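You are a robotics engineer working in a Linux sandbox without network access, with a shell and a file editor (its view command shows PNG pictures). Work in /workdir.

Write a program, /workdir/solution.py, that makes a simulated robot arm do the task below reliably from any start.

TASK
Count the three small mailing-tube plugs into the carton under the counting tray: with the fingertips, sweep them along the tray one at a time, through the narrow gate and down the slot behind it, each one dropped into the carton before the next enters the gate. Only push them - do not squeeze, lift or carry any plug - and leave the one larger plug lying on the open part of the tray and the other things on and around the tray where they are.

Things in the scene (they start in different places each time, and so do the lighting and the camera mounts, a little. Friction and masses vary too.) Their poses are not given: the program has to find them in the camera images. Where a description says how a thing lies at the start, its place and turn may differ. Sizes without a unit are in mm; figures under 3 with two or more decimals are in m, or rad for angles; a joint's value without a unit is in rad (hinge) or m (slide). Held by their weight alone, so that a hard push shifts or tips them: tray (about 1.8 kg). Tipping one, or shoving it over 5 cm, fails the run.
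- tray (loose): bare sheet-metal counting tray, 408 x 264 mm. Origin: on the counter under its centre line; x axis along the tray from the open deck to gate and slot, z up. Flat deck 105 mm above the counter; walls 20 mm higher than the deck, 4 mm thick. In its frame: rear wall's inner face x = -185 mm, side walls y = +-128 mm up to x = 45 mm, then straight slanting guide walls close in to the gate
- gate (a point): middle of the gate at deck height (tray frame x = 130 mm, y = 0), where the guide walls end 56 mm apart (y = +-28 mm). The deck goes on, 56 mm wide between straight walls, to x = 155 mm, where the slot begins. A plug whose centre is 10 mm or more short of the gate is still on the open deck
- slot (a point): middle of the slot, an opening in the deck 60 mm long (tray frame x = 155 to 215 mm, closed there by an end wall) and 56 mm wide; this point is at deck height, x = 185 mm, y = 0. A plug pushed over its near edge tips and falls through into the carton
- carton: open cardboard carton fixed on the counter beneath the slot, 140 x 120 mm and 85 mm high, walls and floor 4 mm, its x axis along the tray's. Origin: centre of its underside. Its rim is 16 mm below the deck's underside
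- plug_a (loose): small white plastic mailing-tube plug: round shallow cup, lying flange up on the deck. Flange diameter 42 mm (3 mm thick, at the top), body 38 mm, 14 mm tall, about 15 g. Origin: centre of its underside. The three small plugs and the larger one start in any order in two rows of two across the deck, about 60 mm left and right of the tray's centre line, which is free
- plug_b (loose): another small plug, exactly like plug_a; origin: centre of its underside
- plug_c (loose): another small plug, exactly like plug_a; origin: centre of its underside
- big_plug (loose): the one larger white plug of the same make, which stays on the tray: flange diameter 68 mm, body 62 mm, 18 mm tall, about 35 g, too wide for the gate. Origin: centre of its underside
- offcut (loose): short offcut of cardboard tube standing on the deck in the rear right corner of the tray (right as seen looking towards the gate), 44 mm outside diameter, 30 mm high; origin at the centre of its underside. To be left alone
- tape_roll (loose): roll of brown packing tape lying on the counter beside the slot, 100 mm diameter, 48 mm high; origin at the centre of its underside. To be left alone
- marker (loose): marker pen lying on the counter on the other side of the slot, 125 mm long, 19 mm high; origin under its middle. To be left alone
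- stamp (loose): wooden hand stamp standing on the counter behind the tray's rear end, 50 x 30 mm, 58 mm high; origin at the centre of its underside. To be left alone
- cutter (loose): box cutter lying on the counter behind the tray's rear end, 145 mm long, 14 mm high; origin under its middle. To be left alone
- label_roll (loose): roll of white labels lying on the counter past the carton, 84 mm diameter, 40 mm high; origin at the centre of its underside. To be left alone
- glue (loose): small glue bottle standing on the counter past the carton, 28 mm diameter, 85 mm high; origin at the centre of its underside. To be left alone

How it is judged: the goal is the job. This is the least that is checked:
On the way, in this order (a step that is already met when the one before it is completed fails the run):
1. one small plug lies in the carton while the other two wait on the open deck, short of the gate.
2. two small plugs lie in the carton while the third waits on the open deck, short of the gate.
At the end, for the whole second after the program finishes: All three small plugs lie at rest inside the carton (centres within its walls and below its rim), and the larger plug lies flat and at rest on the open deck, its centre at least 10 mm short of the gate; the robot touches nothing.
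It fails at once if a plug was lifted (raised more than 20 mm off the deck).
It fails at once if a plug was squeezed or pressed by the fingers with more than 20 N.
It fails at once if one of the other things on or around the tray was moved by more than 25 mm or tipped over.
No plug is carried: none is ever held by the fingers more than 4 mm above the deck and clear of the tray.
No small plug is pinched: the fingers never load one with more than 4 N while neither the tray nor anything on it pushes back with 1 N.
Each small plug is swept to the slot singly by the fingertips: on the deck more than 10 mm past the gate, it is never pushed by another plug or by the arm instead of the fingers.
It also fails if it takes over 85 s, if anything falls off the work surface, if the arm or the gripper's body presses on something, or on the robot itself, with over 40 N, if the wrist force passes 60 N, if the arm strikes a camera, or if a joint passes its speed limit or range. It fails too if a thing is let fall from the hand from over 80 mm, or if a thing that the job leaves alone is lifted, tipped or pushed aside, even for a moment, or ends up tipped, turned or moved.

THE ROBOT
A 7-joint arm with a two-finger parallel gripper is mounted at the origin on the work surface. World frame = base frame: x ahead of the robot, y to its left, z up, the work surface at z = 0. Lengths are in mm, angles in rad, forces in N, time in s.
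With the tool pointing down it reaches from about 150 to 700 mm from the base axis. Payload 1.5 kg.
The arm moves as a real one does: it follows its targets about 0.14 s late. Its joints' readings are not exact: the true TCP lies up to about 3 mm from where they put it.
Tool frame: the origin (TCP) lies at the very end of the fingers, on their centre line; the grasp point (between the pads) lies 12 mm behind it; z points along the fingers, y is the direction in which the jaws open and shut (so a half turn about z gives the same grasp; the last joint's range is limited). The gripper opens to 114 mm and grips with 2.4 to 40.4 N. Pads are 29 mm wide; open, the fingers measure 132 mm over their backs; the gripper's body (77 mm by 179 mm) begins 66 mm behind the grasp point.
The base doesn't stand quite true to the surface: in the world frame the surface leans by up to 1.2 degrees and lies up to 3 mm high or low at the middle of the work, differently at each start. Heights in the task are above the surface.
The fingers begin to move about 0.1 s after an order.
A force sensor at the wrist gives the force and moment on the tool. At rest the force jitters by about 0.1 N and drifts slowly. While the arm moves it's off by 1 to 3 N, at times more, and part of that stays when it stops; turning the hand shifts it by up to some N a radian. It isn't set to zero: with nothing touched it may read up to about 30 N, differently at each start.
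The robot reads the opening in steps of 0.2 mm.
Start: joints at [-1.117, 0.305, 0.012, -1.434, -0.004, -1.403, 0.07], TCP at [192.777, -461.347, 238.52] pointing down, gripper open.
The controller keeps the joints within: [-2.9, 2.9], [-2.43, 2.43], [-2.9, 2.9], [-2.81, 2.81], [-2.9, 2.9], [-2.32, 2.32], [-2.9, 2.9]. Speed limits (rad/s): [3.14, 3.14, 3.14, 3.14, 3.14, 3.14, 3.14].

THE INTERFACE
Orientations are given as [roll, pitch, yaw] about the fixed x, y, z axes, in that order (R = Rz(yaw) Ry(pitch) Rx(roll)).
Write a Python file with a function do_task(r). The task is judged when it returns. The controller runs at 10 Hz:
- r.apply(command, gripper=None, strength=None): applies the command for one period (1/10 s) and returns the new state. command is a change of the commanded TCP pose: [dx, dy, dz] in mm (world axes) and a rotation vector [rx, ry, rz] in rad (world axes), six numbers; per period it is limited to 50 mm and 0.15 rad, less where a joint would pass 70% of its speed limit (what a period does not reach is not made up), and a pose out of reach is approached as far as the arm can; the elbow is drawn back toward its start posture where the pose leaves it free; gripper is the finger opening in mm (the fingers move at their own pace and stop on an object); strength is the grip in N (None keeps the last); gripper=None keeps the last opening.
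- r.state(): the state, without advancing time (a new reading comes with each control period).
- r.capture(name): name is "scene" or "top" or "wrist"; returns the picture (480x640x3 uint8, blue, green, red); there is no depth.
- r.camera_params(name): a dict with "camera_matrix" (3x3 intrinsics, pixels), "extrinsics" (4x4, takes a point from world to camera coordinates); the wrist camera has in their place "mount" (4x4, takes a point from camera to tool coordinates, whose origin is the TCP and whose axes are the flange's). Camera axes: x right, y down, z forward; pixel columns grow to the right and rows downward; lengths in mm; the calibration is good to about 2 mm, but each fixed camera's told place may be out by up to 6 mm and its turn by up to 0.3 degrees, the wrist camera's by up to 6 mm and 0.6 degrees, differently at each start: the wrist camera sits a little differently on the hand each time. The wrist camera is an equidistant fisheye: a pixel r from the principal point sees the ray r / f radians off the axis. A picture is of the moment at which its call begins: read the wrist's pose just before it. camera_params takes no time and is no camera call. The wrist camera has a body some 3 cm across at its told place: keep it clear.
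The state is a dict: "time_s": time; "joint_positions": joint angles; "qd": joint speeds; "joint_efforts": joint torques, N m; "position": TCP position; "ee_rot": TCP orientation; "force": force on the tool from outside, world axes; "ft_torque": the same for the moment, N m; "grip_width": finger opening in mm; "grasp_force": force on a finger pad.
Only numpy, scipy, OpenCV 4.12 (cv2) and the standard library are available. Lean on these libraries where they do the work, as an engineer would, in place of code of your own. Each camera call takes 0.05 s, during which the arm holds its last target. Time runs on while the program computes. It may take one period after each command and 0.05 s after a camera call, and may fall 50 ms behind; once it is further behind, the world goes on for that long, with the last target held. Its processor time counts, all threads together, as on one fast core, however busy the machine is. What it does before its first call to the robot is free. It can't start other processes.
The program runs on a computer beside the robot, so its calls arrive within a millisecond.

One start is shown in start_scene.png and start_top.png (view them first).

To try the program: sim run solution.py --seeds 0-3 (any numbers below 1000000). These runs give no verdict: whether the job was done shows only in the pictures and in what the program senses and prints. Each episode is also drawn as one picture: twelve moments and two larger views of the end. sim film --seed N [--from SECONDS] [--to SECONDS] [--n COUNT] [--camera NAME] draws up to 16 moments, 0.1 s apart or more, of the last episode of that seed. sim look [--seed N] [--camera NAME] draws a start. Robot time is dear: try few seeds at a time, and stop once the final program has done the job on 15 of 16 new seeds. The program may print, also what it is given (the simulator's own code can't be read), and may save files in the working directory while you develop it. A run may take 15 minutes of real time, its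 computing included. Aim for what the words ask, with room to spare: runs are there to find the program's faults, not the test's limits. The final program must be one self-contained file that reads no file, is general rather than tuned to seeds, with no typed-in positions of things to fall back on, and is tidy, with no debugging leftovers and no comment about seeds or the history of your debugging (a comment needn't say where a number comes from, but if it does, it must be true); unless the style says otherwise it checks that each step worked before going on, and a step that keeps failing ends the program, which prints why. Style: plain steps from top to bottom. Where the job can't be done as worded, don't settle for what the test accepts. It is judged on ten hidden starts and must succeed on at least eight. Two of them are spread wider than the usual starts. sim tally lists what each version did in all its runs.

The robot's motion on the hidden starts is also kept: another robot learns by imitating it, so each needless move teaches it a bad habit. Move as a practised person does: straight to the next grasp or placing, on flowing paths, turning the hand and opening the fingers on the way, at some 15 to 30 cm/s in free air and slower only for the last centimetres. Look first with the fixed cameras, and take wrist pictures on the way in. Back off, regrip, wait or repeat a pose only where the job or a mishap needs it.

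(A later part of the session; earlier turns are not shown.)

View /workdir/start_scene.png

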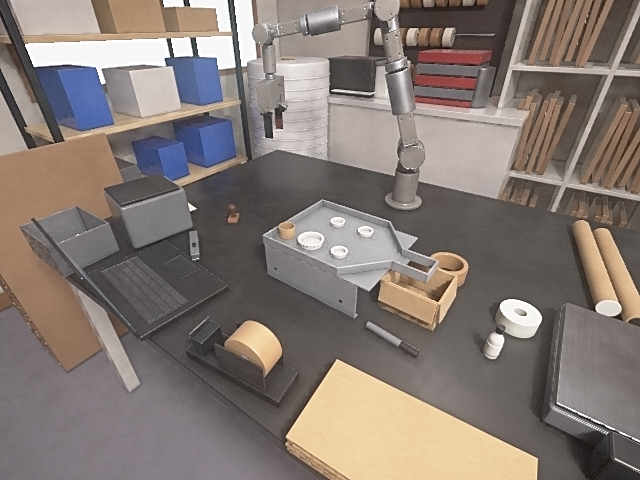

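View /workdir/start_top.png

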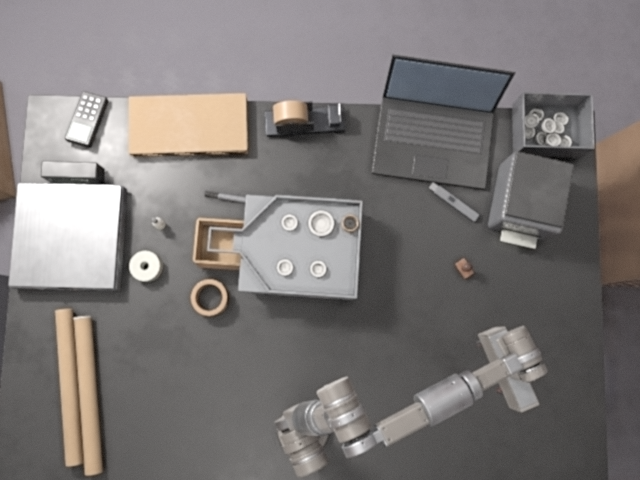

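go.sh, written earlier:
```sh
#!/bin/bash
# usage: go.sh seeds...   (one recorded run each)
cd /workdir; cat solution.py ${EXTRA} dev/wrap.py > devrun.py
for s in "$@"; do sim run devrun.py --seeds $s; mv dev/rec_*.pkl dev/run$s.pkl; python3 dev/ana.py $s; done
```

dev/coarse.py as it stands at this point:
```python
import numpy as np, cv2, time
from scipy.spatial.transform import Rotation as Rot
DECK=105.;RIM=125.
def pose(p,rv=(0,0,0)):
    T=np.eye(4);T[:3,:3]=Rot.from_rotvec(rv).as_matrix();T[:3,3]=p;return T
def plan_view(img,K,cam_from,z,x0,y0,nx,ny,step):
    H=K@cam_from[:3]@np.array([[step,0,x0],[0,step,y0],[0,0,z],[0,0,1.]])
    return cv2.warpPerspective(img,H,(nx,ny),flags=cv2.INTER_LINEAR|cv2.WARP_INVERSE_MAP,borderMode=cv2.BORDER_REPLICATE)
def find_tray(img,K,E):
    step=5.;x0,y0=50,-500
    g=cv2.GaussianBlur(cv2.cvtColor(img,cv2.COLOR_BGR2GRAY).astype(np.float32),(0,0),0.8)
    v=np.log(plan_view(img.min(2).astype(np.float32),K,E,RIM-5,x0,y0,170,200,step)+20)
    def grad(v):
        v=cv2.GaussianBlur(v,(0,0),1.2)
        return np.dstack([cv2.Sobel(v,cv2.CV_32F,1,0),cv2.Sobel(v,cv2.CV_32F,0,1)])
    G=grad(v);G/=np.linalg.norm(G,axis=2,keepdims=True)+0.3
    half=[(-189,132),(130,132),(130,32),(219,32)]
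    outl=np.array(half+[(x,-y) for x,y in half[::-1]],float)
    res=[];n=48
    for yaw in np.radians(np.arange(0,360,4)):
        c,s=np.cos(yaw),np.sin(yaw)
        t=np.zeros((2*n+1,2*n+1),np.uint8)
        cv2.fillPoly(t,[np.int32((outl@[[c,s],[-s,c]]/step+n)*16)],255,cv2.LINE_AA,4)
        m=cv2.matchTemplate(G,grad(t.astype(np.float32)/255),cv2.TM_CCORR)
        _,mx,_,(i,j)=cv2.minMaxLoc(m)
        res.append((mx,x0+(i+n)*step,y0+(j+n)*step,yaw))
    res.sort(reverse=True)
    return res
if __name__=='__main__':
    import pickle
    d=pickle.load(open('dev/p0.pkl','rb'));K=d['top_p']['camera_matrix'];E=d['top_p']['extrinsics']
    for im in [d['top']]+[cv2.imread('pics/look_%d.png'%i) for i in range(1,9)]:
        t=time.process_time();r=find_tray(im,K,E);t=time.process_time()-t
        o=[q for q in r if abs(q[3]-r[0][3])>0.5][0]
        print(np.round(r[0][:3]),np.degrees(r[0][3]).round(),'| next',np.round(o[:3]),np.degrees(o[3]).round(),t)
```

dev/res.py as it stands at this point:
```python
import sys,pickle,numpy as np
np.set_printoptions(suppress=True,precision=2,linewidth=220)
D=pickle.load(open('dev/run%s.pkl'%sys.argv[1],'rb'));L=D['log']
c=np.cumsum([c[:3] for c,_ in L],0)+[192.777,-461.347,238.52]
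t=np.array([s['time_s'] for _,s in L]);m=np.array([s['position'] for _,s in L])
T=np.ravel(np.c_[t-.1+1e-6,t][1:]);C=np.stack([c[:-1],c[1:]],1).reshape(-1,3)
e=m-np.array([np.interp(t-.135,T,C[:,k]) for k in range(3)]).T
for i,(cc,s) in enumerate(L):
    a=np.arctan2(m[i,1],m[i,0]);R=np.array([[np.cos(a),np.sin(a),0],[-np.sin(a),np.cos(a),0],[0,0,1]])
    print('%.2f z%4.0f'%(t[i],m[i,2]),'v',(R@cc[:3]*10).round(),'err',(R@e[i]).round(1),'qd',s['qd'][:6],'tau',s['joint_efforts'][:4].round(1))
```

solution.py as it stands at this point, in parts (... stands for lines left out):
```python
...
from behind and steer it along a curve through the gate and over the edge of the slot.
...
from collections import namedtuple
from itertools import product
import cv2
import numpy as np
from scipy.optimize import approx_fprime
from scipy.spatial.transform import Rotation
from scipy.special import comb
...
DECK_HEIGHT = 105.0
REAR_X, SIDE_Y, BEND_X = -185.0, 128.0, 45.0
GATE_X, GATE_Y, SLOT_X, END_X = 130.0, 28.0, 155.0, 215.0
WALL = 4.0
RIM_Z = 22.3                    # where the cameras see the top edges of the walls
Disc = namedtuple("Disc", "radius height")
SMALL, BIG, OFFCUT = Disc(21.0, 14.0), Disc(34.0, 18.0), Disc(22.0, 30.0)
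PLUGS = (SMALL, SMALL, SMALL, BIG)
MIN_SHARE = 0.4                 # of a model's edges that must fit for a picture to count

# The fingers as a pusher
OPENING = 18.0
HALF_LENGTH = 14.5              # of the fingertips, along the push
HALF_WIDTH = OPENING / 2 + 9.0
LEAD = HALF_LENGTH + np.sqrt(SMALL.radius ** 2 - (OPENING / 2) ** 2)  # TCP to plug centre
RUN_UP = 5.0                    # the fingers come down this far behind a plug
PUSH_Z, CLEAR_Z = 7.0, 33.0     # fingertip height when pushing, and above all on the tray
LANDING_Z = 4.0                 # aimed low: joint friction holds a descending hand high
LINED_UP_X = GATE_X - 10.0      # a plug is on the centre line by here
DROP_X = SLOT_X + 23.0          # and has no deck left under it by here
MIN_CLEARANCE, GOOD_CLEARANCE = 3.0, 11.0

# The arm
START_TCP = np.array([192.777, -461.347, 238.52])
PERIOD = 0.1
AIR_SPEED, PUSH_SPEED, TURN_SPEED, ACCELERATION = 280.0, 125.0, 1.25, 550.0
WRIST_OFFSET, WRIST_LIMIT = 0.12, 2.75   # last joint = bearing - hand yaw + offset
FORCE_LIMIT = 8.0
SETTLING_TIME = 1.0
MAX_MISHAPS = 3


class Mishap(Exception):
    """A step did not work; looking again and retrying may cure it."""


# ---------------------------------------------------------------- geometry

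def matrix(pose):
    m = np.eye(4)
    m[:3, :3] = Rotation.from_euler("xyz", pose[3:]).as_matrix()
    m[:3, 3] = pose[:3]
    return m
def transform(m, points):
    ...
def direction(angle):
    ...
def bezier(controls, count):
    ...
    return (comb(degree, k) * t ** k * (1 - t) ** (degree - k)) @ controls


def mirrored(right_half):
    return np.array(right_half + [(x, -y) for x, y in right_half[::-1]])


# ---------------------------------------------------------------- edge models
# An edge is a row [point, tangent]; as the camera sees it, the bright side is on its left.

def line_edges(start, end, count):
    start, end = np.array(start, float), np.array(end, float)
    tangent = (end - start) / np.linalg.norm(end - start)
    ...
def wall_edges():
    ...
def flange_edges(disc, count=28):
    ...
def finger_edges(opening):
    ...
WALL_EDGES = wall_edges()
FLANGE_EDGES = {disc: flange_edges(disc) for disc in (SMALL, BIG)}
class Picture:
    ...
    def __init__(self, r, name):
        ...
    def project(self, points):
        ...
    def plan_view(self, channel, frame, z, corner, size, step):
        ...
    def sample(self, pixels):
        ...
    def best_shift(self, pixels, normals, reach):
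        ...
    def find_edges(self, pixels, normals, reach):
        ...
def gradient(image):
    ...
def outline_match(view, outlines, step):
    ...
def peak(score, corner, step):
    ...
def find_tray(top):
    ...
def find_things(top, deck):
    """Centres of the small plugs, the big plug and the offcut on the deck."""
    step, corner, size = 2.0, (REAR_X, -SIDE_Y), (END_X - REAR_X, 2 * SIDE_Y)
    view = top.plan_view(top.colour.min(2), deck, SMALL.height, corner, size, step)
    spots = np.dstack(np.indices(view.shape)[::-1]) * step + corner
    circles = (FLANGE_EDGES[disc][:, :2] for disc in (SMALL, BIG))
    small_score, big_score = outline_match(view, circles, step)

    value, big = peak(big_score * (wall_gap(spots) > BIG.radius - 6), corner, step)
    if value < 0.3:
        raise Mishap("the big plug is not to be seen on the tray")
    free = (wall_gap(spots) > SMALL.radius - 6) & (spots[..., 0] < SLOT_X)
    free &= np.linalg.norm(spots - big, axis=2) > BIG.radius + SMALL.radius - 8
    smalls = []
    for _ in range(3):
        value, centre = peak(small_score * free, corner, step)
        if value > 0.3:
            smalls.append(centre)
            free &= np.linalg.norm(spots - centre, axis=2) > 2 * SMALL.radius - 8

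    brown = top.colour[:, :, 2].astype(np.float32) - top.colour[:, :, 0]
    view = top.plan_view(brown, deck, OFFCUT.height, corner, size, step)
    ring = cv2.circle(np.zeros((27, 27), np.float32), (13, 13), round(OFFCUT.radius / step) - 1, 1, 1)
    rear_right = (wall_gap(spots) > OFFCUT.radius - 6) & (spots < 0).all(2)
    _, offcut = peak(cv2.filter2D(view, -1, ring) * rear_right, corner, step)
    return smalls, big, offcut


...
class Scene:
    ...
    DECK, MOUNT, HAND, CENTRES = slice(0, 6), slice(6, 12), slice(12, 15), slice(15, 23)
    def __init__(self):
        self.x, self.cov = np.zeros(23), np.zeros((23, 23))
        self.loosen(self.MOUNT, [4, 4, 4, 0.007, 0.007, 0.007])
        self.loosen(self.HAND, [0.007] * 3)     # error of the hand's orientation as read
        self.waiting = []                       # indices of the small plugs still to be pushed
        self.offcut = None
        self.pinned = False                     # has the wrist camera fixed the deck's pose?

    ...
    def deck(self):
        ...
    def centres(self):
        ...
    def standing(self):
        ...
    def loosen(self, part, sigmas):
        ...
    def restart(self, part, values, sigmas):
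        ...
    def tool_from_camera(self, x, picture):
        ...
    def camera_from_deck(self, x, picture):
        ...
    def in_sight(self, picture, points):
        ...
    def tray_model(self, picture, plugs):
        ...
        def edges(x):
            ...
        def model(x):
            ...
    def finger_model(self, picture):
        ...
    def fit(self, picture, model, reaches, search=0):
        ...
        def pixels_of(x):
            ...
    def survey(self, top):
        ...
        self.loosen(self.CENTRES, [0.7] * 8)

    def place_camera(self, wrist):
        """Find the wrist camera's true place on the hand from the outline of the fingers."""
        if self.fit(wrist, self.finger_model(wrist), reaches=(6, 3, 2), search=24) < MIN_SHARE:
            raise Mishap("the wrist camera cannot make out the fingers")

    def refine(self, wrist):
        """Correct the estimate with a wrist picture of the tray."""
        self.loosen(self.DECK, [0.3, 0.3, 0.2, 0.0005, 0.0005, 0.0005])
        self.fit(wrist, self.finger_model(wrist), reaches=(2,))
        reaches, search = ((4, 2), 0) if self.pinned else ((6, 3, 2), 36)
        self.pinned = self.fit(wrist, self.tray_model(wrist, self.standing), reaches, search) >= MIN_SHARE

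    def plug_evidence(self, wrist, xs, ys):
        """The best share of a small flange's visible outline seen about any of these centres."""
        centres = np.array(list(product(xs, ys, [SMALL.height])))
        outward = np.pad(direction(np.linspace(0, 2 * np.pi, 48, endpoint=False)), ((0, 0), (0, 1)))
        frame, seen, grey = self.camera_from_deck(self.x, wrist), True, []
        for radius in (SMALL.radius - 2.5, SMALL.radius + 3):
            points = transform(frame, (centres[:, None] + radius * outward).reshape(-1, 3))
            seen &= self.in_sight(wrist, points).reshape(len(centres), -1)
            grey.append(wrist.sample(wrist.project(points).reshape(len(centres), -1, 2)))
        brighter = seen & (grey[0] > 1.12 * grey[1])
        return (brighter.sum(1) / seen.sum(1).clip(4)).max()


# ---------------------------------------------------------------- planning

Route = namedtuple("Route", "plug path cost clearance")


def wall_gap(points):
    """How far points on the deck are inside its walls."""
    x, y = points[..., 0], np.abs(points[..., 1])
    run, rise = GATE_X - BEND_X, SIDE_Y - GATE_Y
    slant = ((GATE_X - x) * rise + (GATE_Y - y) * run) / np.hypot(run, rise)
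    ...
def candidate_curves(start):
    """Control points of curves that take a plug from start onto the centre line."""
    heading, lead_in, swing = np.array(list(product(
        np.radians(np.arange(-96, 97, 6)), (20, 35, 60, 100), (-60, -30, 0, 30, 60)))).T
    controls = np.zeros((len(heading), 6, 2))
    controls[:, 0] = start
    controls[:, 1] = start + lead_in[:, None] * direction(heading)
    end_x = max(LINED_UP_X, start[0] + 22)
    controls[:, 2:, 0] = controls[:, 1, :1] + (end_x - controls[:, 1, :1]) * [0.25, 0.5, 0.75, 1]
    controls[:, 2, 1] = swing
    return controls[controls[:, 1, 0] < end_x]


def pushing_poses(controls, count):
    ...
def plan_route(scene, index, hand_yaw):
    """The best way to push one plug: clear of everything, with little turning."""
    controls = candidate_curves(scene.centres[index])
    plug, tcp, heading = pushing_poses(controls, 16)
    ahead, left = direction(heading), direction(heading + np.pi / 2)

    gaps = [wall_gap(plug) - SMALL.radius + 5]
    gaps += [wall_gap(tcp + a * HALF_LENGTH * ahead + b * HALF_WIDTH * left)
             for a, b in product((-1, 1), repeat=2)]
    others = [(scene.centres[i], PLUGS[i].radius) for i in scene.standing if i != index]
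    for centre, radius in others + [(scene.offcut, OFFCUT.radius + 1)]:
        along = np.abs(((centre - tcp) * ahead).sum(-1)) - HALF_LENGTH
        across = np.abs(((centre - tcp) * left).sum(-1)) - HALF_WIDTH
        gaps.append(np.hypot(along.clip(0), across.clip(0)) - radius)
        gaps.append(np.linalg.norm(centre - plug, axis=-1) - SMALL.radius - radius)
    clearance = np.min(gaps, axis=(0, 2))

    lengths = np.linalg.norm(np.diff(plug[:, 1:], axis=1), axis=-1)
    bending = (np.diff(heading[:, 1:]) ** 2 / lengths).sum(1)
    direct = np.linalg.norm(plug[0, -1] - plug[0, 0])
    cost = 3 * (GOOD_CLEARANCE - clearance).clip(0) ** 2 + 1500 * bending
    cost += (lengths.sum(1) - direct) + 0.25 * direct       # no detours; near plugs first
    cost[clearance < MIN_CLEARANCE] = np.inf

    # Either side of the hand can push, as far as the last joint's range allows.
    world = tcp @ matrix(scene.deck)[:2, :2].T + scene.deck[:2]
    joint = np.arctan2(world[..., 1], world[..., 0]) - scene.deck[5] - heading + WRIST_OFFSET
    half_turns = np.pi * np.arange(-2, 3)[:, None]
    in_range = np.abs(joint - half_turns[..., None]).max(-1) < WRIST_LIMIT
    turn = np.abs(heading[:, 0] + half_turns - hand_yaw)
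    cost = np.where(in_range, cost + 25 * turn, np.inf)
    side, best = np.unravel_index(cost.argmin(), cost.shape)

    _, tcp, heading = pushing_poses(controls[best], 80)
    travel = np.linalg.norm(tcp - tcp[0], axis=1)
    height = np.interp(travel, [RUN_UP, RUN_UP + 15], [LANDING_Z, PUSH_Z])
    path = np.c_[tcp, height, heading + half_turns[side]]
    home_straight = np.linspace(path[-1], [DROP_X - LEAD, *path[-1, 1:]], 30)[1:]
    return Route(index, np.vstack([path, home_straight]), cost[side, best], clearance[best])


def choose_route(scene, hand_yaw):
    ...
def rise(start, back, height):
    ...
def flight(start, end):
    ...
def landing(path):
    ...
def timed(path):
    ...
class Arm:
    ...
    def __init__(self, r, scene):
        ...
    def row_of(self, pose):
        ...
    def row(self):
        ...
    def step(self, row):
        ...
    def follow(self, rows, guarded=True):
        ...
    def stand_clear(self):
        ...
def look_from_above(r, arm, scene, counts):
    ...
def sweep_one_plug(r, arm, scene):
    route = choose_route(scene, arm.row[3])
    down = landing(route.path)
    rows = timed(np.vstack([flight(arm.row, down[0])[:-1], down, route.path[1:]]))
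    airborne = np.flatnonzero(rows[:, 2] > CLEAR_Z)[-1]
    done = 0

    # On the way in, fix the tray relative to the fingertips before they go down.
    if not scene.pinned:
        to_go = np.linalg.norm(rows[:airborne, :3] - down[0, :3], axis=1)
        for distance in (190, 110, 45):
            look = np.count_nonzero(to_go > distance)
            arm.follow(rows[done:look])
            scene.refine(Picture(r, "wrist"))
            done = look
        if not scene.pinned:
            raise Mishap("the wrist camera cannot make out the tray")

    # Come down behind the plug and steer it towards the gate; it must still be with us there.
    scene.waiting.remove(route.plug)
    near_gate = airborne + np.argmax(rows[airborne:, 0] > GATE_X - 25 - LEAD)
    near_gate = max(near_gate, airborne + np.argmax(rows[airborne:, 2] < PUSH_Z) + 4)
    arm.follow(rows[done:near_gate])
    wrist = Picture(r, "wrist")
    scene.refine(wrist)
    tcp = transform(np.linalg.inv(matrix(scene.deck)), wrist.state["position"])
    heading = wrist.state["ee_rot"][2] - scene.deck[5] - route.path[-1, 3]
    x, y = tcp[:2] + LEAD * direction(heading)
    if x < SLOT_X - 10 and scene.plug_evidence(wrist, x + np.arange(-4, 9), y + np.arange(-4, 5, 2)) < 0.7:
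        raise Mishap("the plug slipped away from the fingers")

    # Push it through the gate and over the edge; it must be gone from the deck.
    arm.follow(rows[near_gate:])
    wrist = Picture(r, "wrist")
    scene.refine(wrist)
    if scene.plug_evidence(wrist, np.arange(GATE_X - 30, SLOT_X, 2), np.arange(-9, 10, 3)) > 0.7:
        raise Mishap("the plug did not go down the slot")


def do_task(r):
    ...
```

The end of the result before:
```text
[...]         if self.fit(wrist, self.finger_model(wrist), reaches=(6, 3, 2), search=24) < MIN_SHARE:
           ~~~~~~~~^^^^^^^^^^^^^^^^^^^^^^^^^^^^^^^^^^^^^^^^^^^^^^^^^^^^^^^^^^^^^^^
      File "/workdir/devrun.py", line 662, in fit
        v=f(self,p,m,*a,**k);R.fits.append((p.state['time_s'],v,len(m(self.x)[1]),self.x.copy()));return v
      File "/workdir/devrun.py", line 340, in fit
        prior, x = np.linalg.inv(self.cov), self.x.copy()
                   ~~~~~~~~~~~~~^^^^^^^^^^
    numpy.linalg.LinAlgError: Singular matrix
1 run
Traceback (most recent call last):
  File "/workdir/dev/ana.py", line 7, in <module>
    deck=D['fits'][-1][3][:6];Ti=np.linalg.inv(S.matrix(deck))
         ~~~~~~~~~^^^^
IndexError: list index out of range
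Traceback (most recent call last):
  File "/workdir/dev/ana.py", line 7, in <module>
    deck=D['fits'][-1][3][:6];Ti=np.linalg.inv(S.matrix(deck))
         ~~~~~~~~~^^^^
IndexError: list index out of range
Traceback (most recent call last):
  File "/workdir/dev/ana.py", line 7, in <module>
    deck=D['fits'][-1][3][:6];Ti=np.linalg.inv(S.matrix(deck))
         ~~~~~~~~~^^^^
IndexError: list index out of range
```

```bash
cd /workdir; python3 - <<'E'
s=open('solution.py').read()
a='''        self.x, self.cov = np.zeros(23), np.zeros((23, 23))
        self.loosen(self.MOUNT, [4, 4, 4, 0.007, 0.007, 0.007])
        self.loosen(self.HAND, [0.007] * 3)     # error of the hand's orientation as read
'''
b='''        self.x, self.cov = np.zeros(23), np.eye(23)
        self.restart(self.MOUNT, 0, [4, 4, 4, 0.007, 0.007, 0.007])
        self.restart(self.HAND, 0, [0.007] * 3)  # error of the hand's orientation as read
'''
assert a in s
open('solution.py','w').write(s.replace(a,b))
E
wc -l solution.py; grep -c '^$' solution.py; dev/go.sh 0
```

```text
647 solution.py
119
seed 0: ran (41.68 s, 1.27 s of it while the program computed)
  peaks (forces smoothed over 0.04 s; joint_speed as a share of its limit): {'wrist_N': 2.81, 'joint_speed': 0.41}
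  printed:
    Mishap: the plug did not go down the slot.
    Mishap: the plug did not go down the slot.
    Mishap: the plug did not go down the slot.
    Mishap: the plug slipped away from the fingers.
    Giving up: the job keeps failing.
seed 0 drawn, picture: /workdir/pics/film_8_0.png
1 run
  deck [539.1  96.3 107.2] [ 0.7 -0.2 81.2] mount [ 3.1 -3.5  0.1] first move 0.57 end 40.2 q7 -1.14 2.47 max gap 0.53
  fits 0.1:1.00/66 0.0:0.65/264 0.0:0.73/376 2.6:1.00/34 2.6:0.97/126 2.9:1.00/34 2.9:0.92/161 3.2:1.00/34 3.2:0.93/182 5.1:1.00/34 5.1:0.80/111 6.1:0.94/34 6.1:0.60/97 10.2:1.00/34 10.1:0.64/264 10.1:0.65/376 12.1:1.00/34 12.1:0.88/204 12.5:1.00/34 12.5:0.96/166 12.8:0.88/34 12.8:0.87/167 15.7:0.76/34 15.7:0.70/90 16.5:0.21/34 16.5:0.64/50 20.7:1.00/34 20.7:0.62/264 20.7:0.63/348 22.8:0.97/34 22.8:0.00/0 23.1:0.97/34 23.1:0.94/49 23.5:1.00/34 23.5:0.89/115 27.0:1.00/34 27.0:0.80/85 27.9:0.97/34 27.9:0.64/97 32.0:1.00/34 31.9:0.62/264 31.9:0.63/320 34.6:1.00/34 34.6:0.85/131 34.9:0.91/34 34.9:0.88/171 35.3:1.00/34 35.3:0.77/148 36.2:1.00/34 36.2:0.57/116
  deck drift [ 0.3 -2.8 -0.4] [ 0.3 -1.5 -0.4] [ 0.1 -1.  -0.3] [-0.2 -0.4  0.6] [-0.3 -0.2  0.9] [ 2.5 -6.9 -2.9] [ 2.4 -7.  -3. ] [0.8 0.1 0.9] [ 0.7 -0.1  0.9] [0.6 0.1 0.9] [-0.1  0.6 -0.3] [ 0.1  0.4 -0. ] [ 2.3 -7.  -3. ] [ 2.3 -7.  -3. ] [ 0.6 -1.1 -2.1] [ 0.8 -0.2  0.2] [ 0.6 -0.4  1.3] [ 0.1 -0.2  1.2] [ 2.5 -6.8 -2.9] [ 2.6 -6.9 -3.1] [ 0.  -0.3 -2. ] [ 0.1 -0.1 -0.6] [-0.   0.2 -0.3] evid [1.0, 1.0, 1.0, 1.0, 1.0, 1.0, 0.0]
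  land [1.9 1.4] zc 3.6  push t 4.0-6.3 z 2.8..9.8 gate|y| 1.2 xend 144.2 dF 2.9 pathdev 2.6 clear 12.0 yaw0 -144
  land [1.3 1.5] zc 3.3  push t 13.6-16.8 z 3.1..7.7 gate|y| 2.7 xend 144.2 dF 3.0 pathdev 3.0 clear 11.7 yaw0 -66
  land [1.6 2.2] zc 4.0  push t 24.3-27.4 z 2.6..6.8 gate|y| -1.0 xend 85.3 dF 3.6 pathdev 4.5 clear 6.0 yaw0 -222
  land [202.3 201.6 200.5 198.2 194.8 191.2 188.1 185.4 183.  180.7 178.3 175.7 172.7 169.2 165.  159.9 154.9 149.5 142.3 132.7 120.9 104.4  87.1  73.3  63.7  54.2  46.2  39.1  32.6  26.5  18.3  14.8  11.8   9.1  16.3] zc 10.3
Traceback (most recent call last):
  File "/workdir/dev/ana.py", line 19, in <module>
    print('  push t %.1f-%.1f z %.1f..%.1f gate|y| %.1f xend %.1f dF %.1f pathdev %.1f clear %.1f yaw0 %.0f'%(t[a],t[b-1],P[a:b,2].min(),P[a+3:b-2,2].max(),abs(g[:,1]).max() if len(g) else -1,P[a:b,0].max(),np.linalg.norm(F[a:b]-F[a-4],axis=1).max(),dev.max(),rt[3],np.degrees(rt[1][0,3])))
                                                                                                                                         ~~~~~~~~~~~~~~~~^^
ValueError: zero-size array to reduction operation maximum which has no identity
```

```bash
cd /workdir; cp dev/run0.pkl dev/run0b.pkl; cat > dev/t2.py <<'E'
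import sys,pickle,time,cv2,numpy as np
sys.path.insert(0,'.')
import solution as S
np.set_printoptions(suppress=True,precision=2,linewidth=200)
D=pickle.load(open('dev/run0b.pkl','rb'))
class R:
    def __init__(s,im,st):s.im=im;s.st=st
    def state(s):return s.st
    def capture(s,n):return s.im
    def camera_params(s,n):return D['par'][n]
pk=S.peak
def peak(sc,c,st):
    v=pk(sc,c,st)
    if st==2: print('   peak %.2f'%v[0],v[1],end='')
    return v
S.peak=peak
tops=[i for n,s,i in D['pics'] if n=='top'][:4]
for im in tops+[cv2.imread('pics/look_%d.png'%i) for i in range(1,9)]:
    sc=S.Scene();sc.survey(S.Picture(R(im,D['pics'][0][1]),'top'));print()
w=[(s['time_s'],i) for n,s,i in D['pics'] if n=='wrist']
im=[i for t,i in w if any(abs(t-u)<.06 for u in(5.1,6.1,15.7,16.5,27.9,36.2))]+[cv2.resize(i[120:360,130:450],None,fx=2,fy=2) for i in tops[1:]]
cv2.imwrite('a.png',np.vstack([np.hstack(im[i:i+3]) for i in(0,3,6)]))
E
python3 dev/t2.py; python3 dev/res.py 0 | sed -n 28,58p
```

View /workdir/a.png

```text
   peak 0.64 [-1. 62.]   peak 0.63 [-83.  60.]   peak 0.62 [-77. -66.]   peak 0.62 [ 13. -64.]   peak 1645.54 [-157.  -66.]
   peak 0.64 [-1. 62.]   peak 0.63 [-83.  60.]   peak 0.62 [-79. -66.]   peak 0.31 [-125.  -96.]   peak 1642.54 [-159.  -66.]
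   peak 0.65 [-1. 62.]   peak 0.61 [-79. -66.]   peak 0.31 [-125.  -96.]   peak 0.27 [127.  -2.]   peak 1647.91 [-159.  -66.]
   peak 0.64 [-1. 62.]   peak 0.38 [131.  -2.]   peak 0.26 [-57. 100.]   peak 0.26 [-57. 100.]   peak 1648.65 [-159.  -66.]
   peak 0.59 [ -1. -66.]   peak 0.53 [-87. -58.]   peak 0.51 [ 1. 62.]   peak 0.51 [-83.  56.]   peak 1822.51 [-155.  -66.]
   peak 0.67 [-85. -64.]   peak 0.63 [ 13. -60.]   peak 0.61 [-1. 58.]   peak 0.61 [-91.  56.]   peak 1329.12 [-153.  -92.]
   peak 0.63 [-81.  56.]   peak 0.59 [-85. -64.]   peak 0.57 [-1. 62.]   peak 0.57 [  3. -62.]   peak 1136.54 [-157.  -90.]
   peak 0.60 [ 11. -58.]   peak 0.58 [-85. -60.]   peak 0.58 [-79.  60.]   peak 0.57 [ 5. 58.]   peak 1193.82 [-155.  -98.]
   peak 0.64 [-85. -58.]   peak 0.63 [-91.  70.]   peak 0.62 [  5. -64.]   peak 0.61 [-1. 62.]   peak 1454.87 [-153. -100.]
   peak 0.62 [13. 66.]   peak 0.58 [-81.  58.]   peak 0.58 [ -1. -68.]   peak 0.57 [-91. -56.]   peak 1086.73 [-157.  -82.]
   peak 0.62 [-79.  62.]   peak 0.59 [-87. -66.]   peak 0.58 [ 3. 68.]   peak 0.57 [ 15. -60.]   peak 1323.13 [-155. -100.]
   peak 0.61 [-87. -66.]   peak 0.60 [  7. -62.]   peak 0.59 [-1. 60.]   peak 0.52 [-85.  64.]   peak 1664.86 [-155.  -94.]
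3.42 z 180 v [  84.   89. -133.] err [-1.7  3.9  0.2] qd [ 0.23  0.33 -0.01  0.21 -0.06  0.25] tau [ -0.3 -16.2  -0.4  10.4]
3.52 z 167 v [  41.   43. -136.] err [-1.8  4.2  0.5] qd [ 0.18  0.27 -0.05  0.08 -0.03  0.19] tau [ -0.1 -16.9  -1.4  10.3]
3.62 z 153 v [   6.    8. -132.] err [-1.3  3.5  0.5] qd [ 0.1   0.2  -0.11 -0.    0.01  0.22] tau [  0.1 -18.4  -1.3   7.7]
3.72 z 142 v [  -1.    1. -124.] err [1.4 1.3 2.2] qd [ 0.06  0.12 -0.12 -0.15  0.01  0.24] tau [  0.6 -17.1  -1.    6.2]
3.82 z 129 v [ -1.   2. -89.] err [1.2 0.1 1.7] qd [ 0.05  0.1  -0.11 -0.17  0.04  0.24] tau [  0.9 -18.   -0.8   6.6]
3.92 z 118 v [ -8.  21. -31.] err [ 0.5 -0.2  1.4] qd [ 0.06  0.06 -0.1  -0.12  0.04  0.16] tau [  1.  -18.6  -0.8   6.7]
4.02 z 113 v [-24.  62.   8.] err [-0.  -1.   1.1] qd [ 0.07 -0.   -0.09 -0.08  0.05  0.08] tau [  1.1 -18.8  -0.8   6.6]
4.12 z 110 v [-33.  94.  20.] err [-0.2 -3.3 -1. ] qd [ 0.09 -0.   -0.06 -0.08  0.04  0.02] tau [  1.1 -28.1  -0.8   6.3]
4.22 z 109 v [-30.  95.   3.] err [-1.4 -5.  -3.6] qd [ 0.18 -0.07 -0.01 -0.09  0.04 -0.  ] tau [  2.  -28.3  -0.5   6.4]
4.32 z 110 v [-35. 116.   1.] err [-0.6 -1.  -3. ] qd [ 0.19 -0.09  0.03 -0.11  0.02  0.09] tau [  1.  -27.5  -0.9   6.3]
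4.42 z 112 v [-38. 116.   1.] err [ 0.2  2.6 -1.8] qd [ 0.24 -0.1  -0.03 -0.13 -0.    0.02] tau [  1.  -27.2  -1.    6.2]
4.52 z 113 v [-44. 116.   1.] err [ 0.2  5.5 -1. ] qd [ 0.21 -0.1  -0.03 -0.14  0.03  0.06] tau [ -0.1 -26.9  -2.    6.2]
4.62 z 113 v [-49. 109.   1.] err [-0.   3.1 -0.4] qd [ 0.21 -0.1  -0.11 -0.15  0.07  0.07] tau [  1.  -26.8  -0.9   6.2]
4.72 z 114 v [-48.  94.   1.] err [-0.   1.9 -0.1] qd [ 0.25 -0.09 -0.15 -0.15  0.1   0.08] tau [  0.8 -26.5  -1.2   6.3]
4.82 z 114 v [-43.  78.   1.] err [ 0.   1.8 -0. ] qd [ 0.27 -0.08 -0.2  -0.13  0.13  0.08] tau [  0.6 -26.2  -1.4   6.3]
4.92 z 114 v [-37.  67.   0.] err [0.1 1.8 0. ] qd [ 0.27 -0.07 -0.24 -0.11  0.15  0.07] tau [  0.6 -26.   -1.5   6.3]
5.02 z 114 v [-32.  62.   0.] err [0.1 1.8 0.1] qd [ 0.27 -0.05 -0.25 -0.08  0.15  0.06] tau [  0.7 -25.8  -1.6   6.3]
5.12 z 114 v [-26.  62.   0.] err [0.1 1.8 0.1] qd [ 0.27 -0.04 -0.25 -0.06  0.15  0.04] tau [  0.8 -25.7  -1.6   6.3]
5.27 z 114 v [-20.  66.   4.] err [0.  1.6 0.1] qd [ 0.18 -0.01 -0.18 -0.02  0.09  0.02] tau [  0.8 -25.8  -1.8   6.3]
5.37 z 115 v [-3. 73.  3.] err [-0.4  1.4  0.2] qd [ 0.21 -0.   -0.19  0.    0.12 -0.01] tau [  1.1 -25.5  -1.7   6.3]
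5.47 z 115 v [17. 59.  2.] err [-0.8  0.5  0.1] qd [ 0.19 -0.   -0.12 -0.    0.08  0.  ] tau [  1.  -22.   -1.7   8.7]
5.57 z 116 v [44. 87.  1.] err [-2.7  1.9  0.7] qd [ 0.14  0.01 -0.02  0.09  0.05 -0.15] tau [  0.4 -15.7  -2.2  10.4]
5.67 z 117 v [ 57. 110.   1.] err [-2.6  1.7  2.2] qd [ 0.13  0.1   0.    0.19  0.   -0.06] tau [  1.  -15.5  -0.8  10. ]
5.77 z 117 v [ 59. 109.   1.] err [-1.7  0.   2.2] qd [ 0.13  0.14  0.04  0.22 -0.03 -0.08] tau [  1.1 -16.    0.2  10. ]
5.87 z 117 v [ 60. 106.   1.] err [-1.  -0.7  1.5] qd [ 0.15  0.14  0.06  0.23 -0.03 -0.09] tau [  1.  -16.5   0.1  10.1]
5.97 z 116 v [41. 69.  1.] err [-0.5  0.1  0.7] qd [ 0.13  0.13  0.06  0.2   0.01 -0.05] tau [  0.2 -17.   -0.3  10.1]
6.07 z 116 v [14. 24.  0.] err [1.2 0.5 0.2] qd [ 0.08  0.08  0.03  0.14 -0.03 -0.09] tau [  0.2 -17.7  -0.5   9.6]
6.22 z 116 v [-1.  0. 29.] err [ 0.  -0.2  0. ] qd [ 0.01  0.    0.    0.04 -0.   -0.06] tau [  0.5 -17.8  -0.2  10.3]
6.32 z 117 v [-0. -1. 81.] err [-0.  -0.4 -0.2] qd [-0.    0.    0.    0.06 -0.   -0.1 ] tau [  0.3 -23.1   0.1  10.4]
6.42 z 121 v [ -0.  -1. 121.] err [-0.5  0.1 -2.7] qd [ 0.   -0.04  0.02  0.12 -0.   -0.21] tau [ -0.6 -29.4  -0.1  10.9]
6.52 z 131 v [-11. -10. 128.] err [-0.5  0.8 -3.1] qd [-0.01 -0.11  0.02  0.18  0.01 -0.25] tau [ -1.4 -28.   -0.1  10.5]
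```

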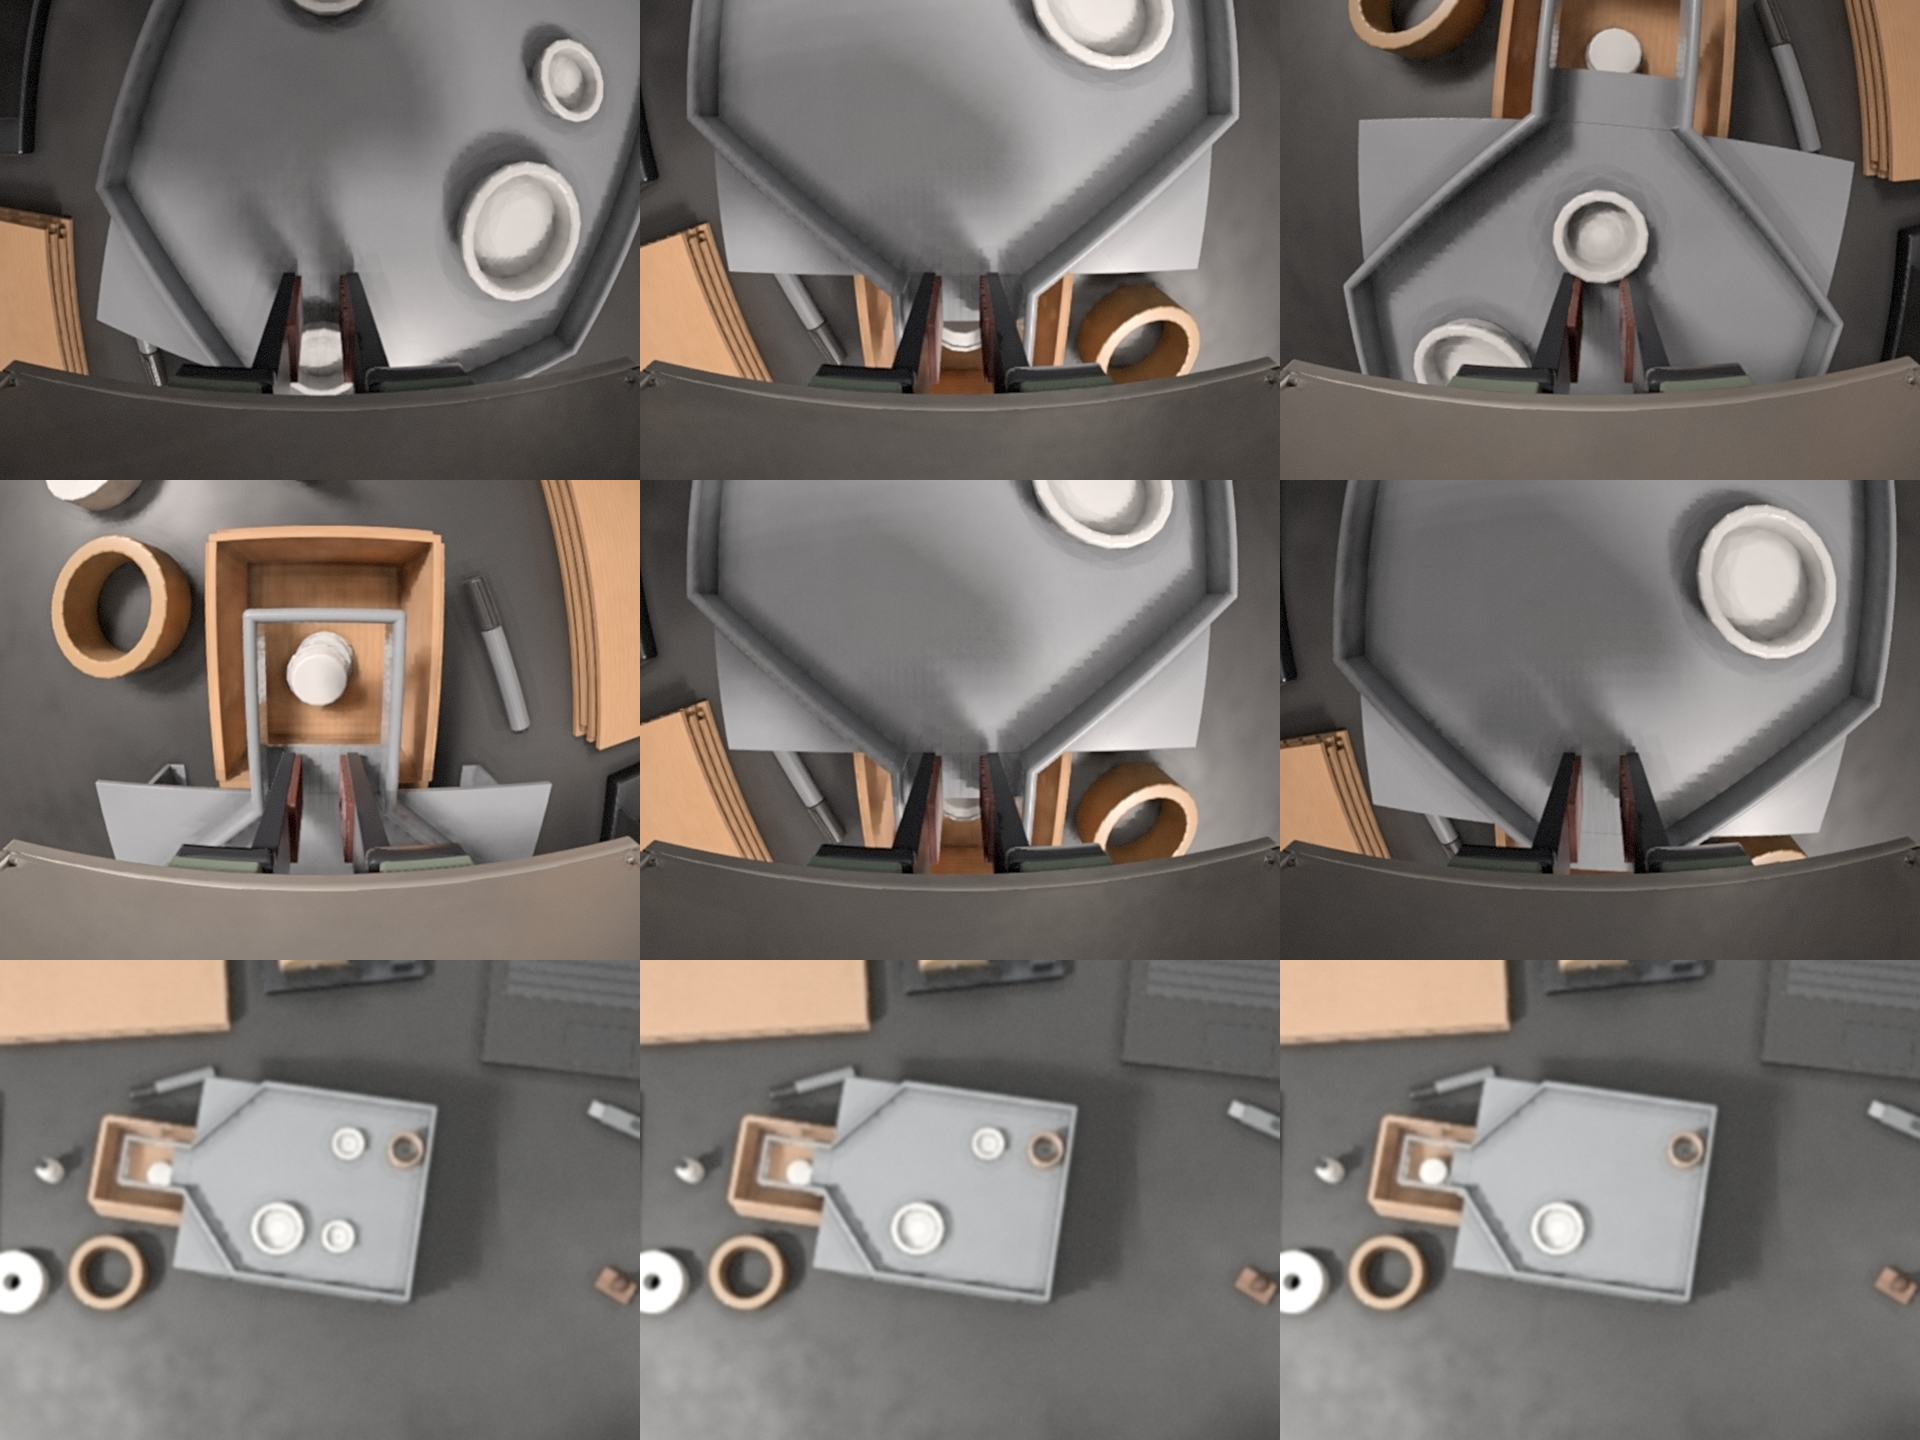

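```bash
cd /workdir; cat > dev/edit.py <<'E'
s=open('solution.py').read()
def rep(a,b):
    global s
    assert s.count(a)==1,a
    s=s.replace(a,b)
def between(a,b,new):
    global s
    i=s.index(a);j=s.index(b,i) if b else len(s)
    s=s[:i]+new+s[j:]
def save(): open('solution.py','w').write(s)
E
python3 - <<'E'
exec(open('dev/edit.py').read())
between("PUSH_Z, CLEAR_Z","LINED_UP_X","PUSH_Z, CLEAR_Z = 6.5, 33.0     # fingertip height when pushing, and above all on the tray\n")
between("    travel = np.linalg","    home_straight","    path = np.c_[tcp, np.full(len(tcp), PUSH_Z), heading + half_turns[side]]\n")
between("    def refine(self","# ------------------------------------------------------"+"---------- planning",'''    def refine(self, wrist):
        """Correct the estimate with a wrist picture of the tray; say whether it fitted."""
        self.loosen(self.DECK, [0.3, 0.3, 0.2, 0.0005, 0.0005, 0.0005])
        reaches, search = ((4, 2), 0) if self.pinned else ((6, 3, 2), 36)
        fitted = self.fit(wrist, self.tray_model(wrist, self.standing), reaches, search) >= MIN_SHARE
        self.pinned |= fitted
        return fitted

    def flange_contrast(self, wrist, xs, ys):
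        """How sharply a small flange stands out from the deck, at the best of these centres."""
        centres = np.array(list(product(xs, ys, [SMALL.height])))
        outward = np.pad(direction(np.linspace(0, 2 * np.pi, 56, endpoint=False)), ((0, 0), (0, 1)))
        frame = self.camera_from_deck(self.x, wrist)
        inside, outside = ((centres[:, None] + (SMALL.radius + side) * outward).reshape(-1, 3)
                           for side in (-1.3, 1.3))
        seen = self.in_sight(wrist, transform(frame, outside)) & (outside[:, 0] < SLOT_X - 8)
        flange, deck = (wrist.sample(wrist.project(transform(frame, ring)).reshape(len(centres), -1, 2))
                        for ring in (inside, outside))
        seen = seen.reshape(flange.shape)
        contrast = np.sort(np.where(seen, (flange - deck) / (flange + 10), np.inf), axis=1)
        count = seen.sum(1)
        return contrast[np.arange(len(count)), count // 4][count >= 4].max(initial=0)


''')
rep("""    free = (wall_gap(spots) > SMALL.radius - 6) & (spots[..., 0] < SLOT_X)
""","""    free = (wall_gap(spots) > SMALL.radius - 6) & (spots[..., 0] < SLOT_X)
    free &= cv2.blur(view, (15, 15)) > np.median(view[wall_gap(spots) > 0]) + 8
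""")
rep("if value > 0.3:","if value > 0.35:")
between("        for distance in (190","    # Come down behind",'''        for distance in (190, 110, 45):
            look = np.count_nonzero(to_go > distance)
            arm.follow(rows[done:look])
            fitted = scene.refine(Picture(r, "wrist"))
            done = look
        if not fitted:
            raise Mishap("the wrist camera cannot make out the tray")

''')
rep("rows[airborne:, 2] < PUSH_Z)","rows[airborne:, 2] < PUSH_Z + 1)")
rep("scene.plug_evidence(wrist, x + np.arange(-4, 9), y + np.arange(-4, 5, 2)) < 0.7","scene.flange_contrast(wrist, x + np.arange(-4, 9), y + np.arange(-3, 4)) < FLANGE_CONTRAST")
rep("scene.plug_evidence(wrist, np.arange(GATE_X - 30, SLOT_X, 2), np.arange(-9, 10, 3)) > 0.7","scene.flange_contrast(wrist, np.arange(GATE_X - 25, SLOT_X, 1.5), np.arange(-8, 9, 2)) > FLANGE_CONTRAST")
rep("MIN_SHARE = 0.4 ","FLANGE_CONTRAST = 0.13          # brightness step at a flange's edge; shadows are softer\nMIN_SHARE = 0.4 ")
save()
E
sed -i 's/plug_evidence/flange_contrast/g' dev/wrap.py
cat > dev/t3.py <<'E'
import sys,pickle,time,cv2,numpy as np
sys.path.insert(0,'.')
import solution as S
np.set_printoptions(suppress=True,precision=2,linewidth=200)
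for name in sys.argv[1:]:
  D=pickle.load(open('dev/run%s.pkl'%name,'rb'))
  class R:
    def __init__(s,im,st):s.im=im;s.st=st
    def state(s):return s.st
    def capture(s,n):return s.im
    def camera_params(s,n):return D['par'][n]
  sc=S.Scene()
  for n,s,im in D['pics'][:-3]:
    p=S.Picture(R(im,s),n)
    if n=='top':
        sc.survey(p);v=p.plan_view(im.min(2),S.matrix(sc.deck),14,(-185,-128),(400,256),2);b=cv2.blur(v,(15,15))
        sp=np.dstack(np.indices(v.shape)[::-1])*2+(-185,-128)
        print(name,'top',len(sc.waiting),'white',[round(float(b[int((c[1]+128)/2),int((c[0]+185)/2)]-np.median(v[S.wall_gap(sp)>0]))) for c in sc.centres[sc.waiting]]);continue
    sc.x=[f[3] for f in D['fits'] if f[0]<=s['time_s']+.01][-1].copy()
    tcp=S.transform(np.linalg.inv(S.matrix(sc.deck)),s['position'])
    if tcp[2]>15: continue
    h=s['ee_rot'][2]-sc.deck[5];h=(h+np.pi/2)%np.pi-np.pi/2;x,y=tcp[:2]+S.LEAD*S.direction(h)
    t=time.process_time()
    if x<145: print('  escort',tcp,'%.2f'%sc.flange_contrast(p,x+np.arange(-4,9),y+np.arange(-3,4)))
    else: print('  lane',tcp,'%.2f'%sc.flange_contrast(p,np.arange(105,155,1.5),np.arange(-8,9,2)),round(time.process_time()-t,3))
E
python3 dev/t3.py 0b
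```

```text
0b top 3 white [41, 37, 39]
  escort [ 65.01 -15.35   6.14] 0.58
  lane [140.    -1.11   6.79] 0.09 0.012
0b top 2 white [40, 36]
  escort [48.56 -2.88  7.96] 0.41
  lane [140.18   1.13   6.46] 0.09 0.012
0b top 1 white [35]
  escort [66.61 -9.38  5.33] 0.58
  lane [140.52  -0.89   7.25] 0.11 0.014
0b top 0 white []
  escort [98.23 -2.63  3.25] 0.01
```

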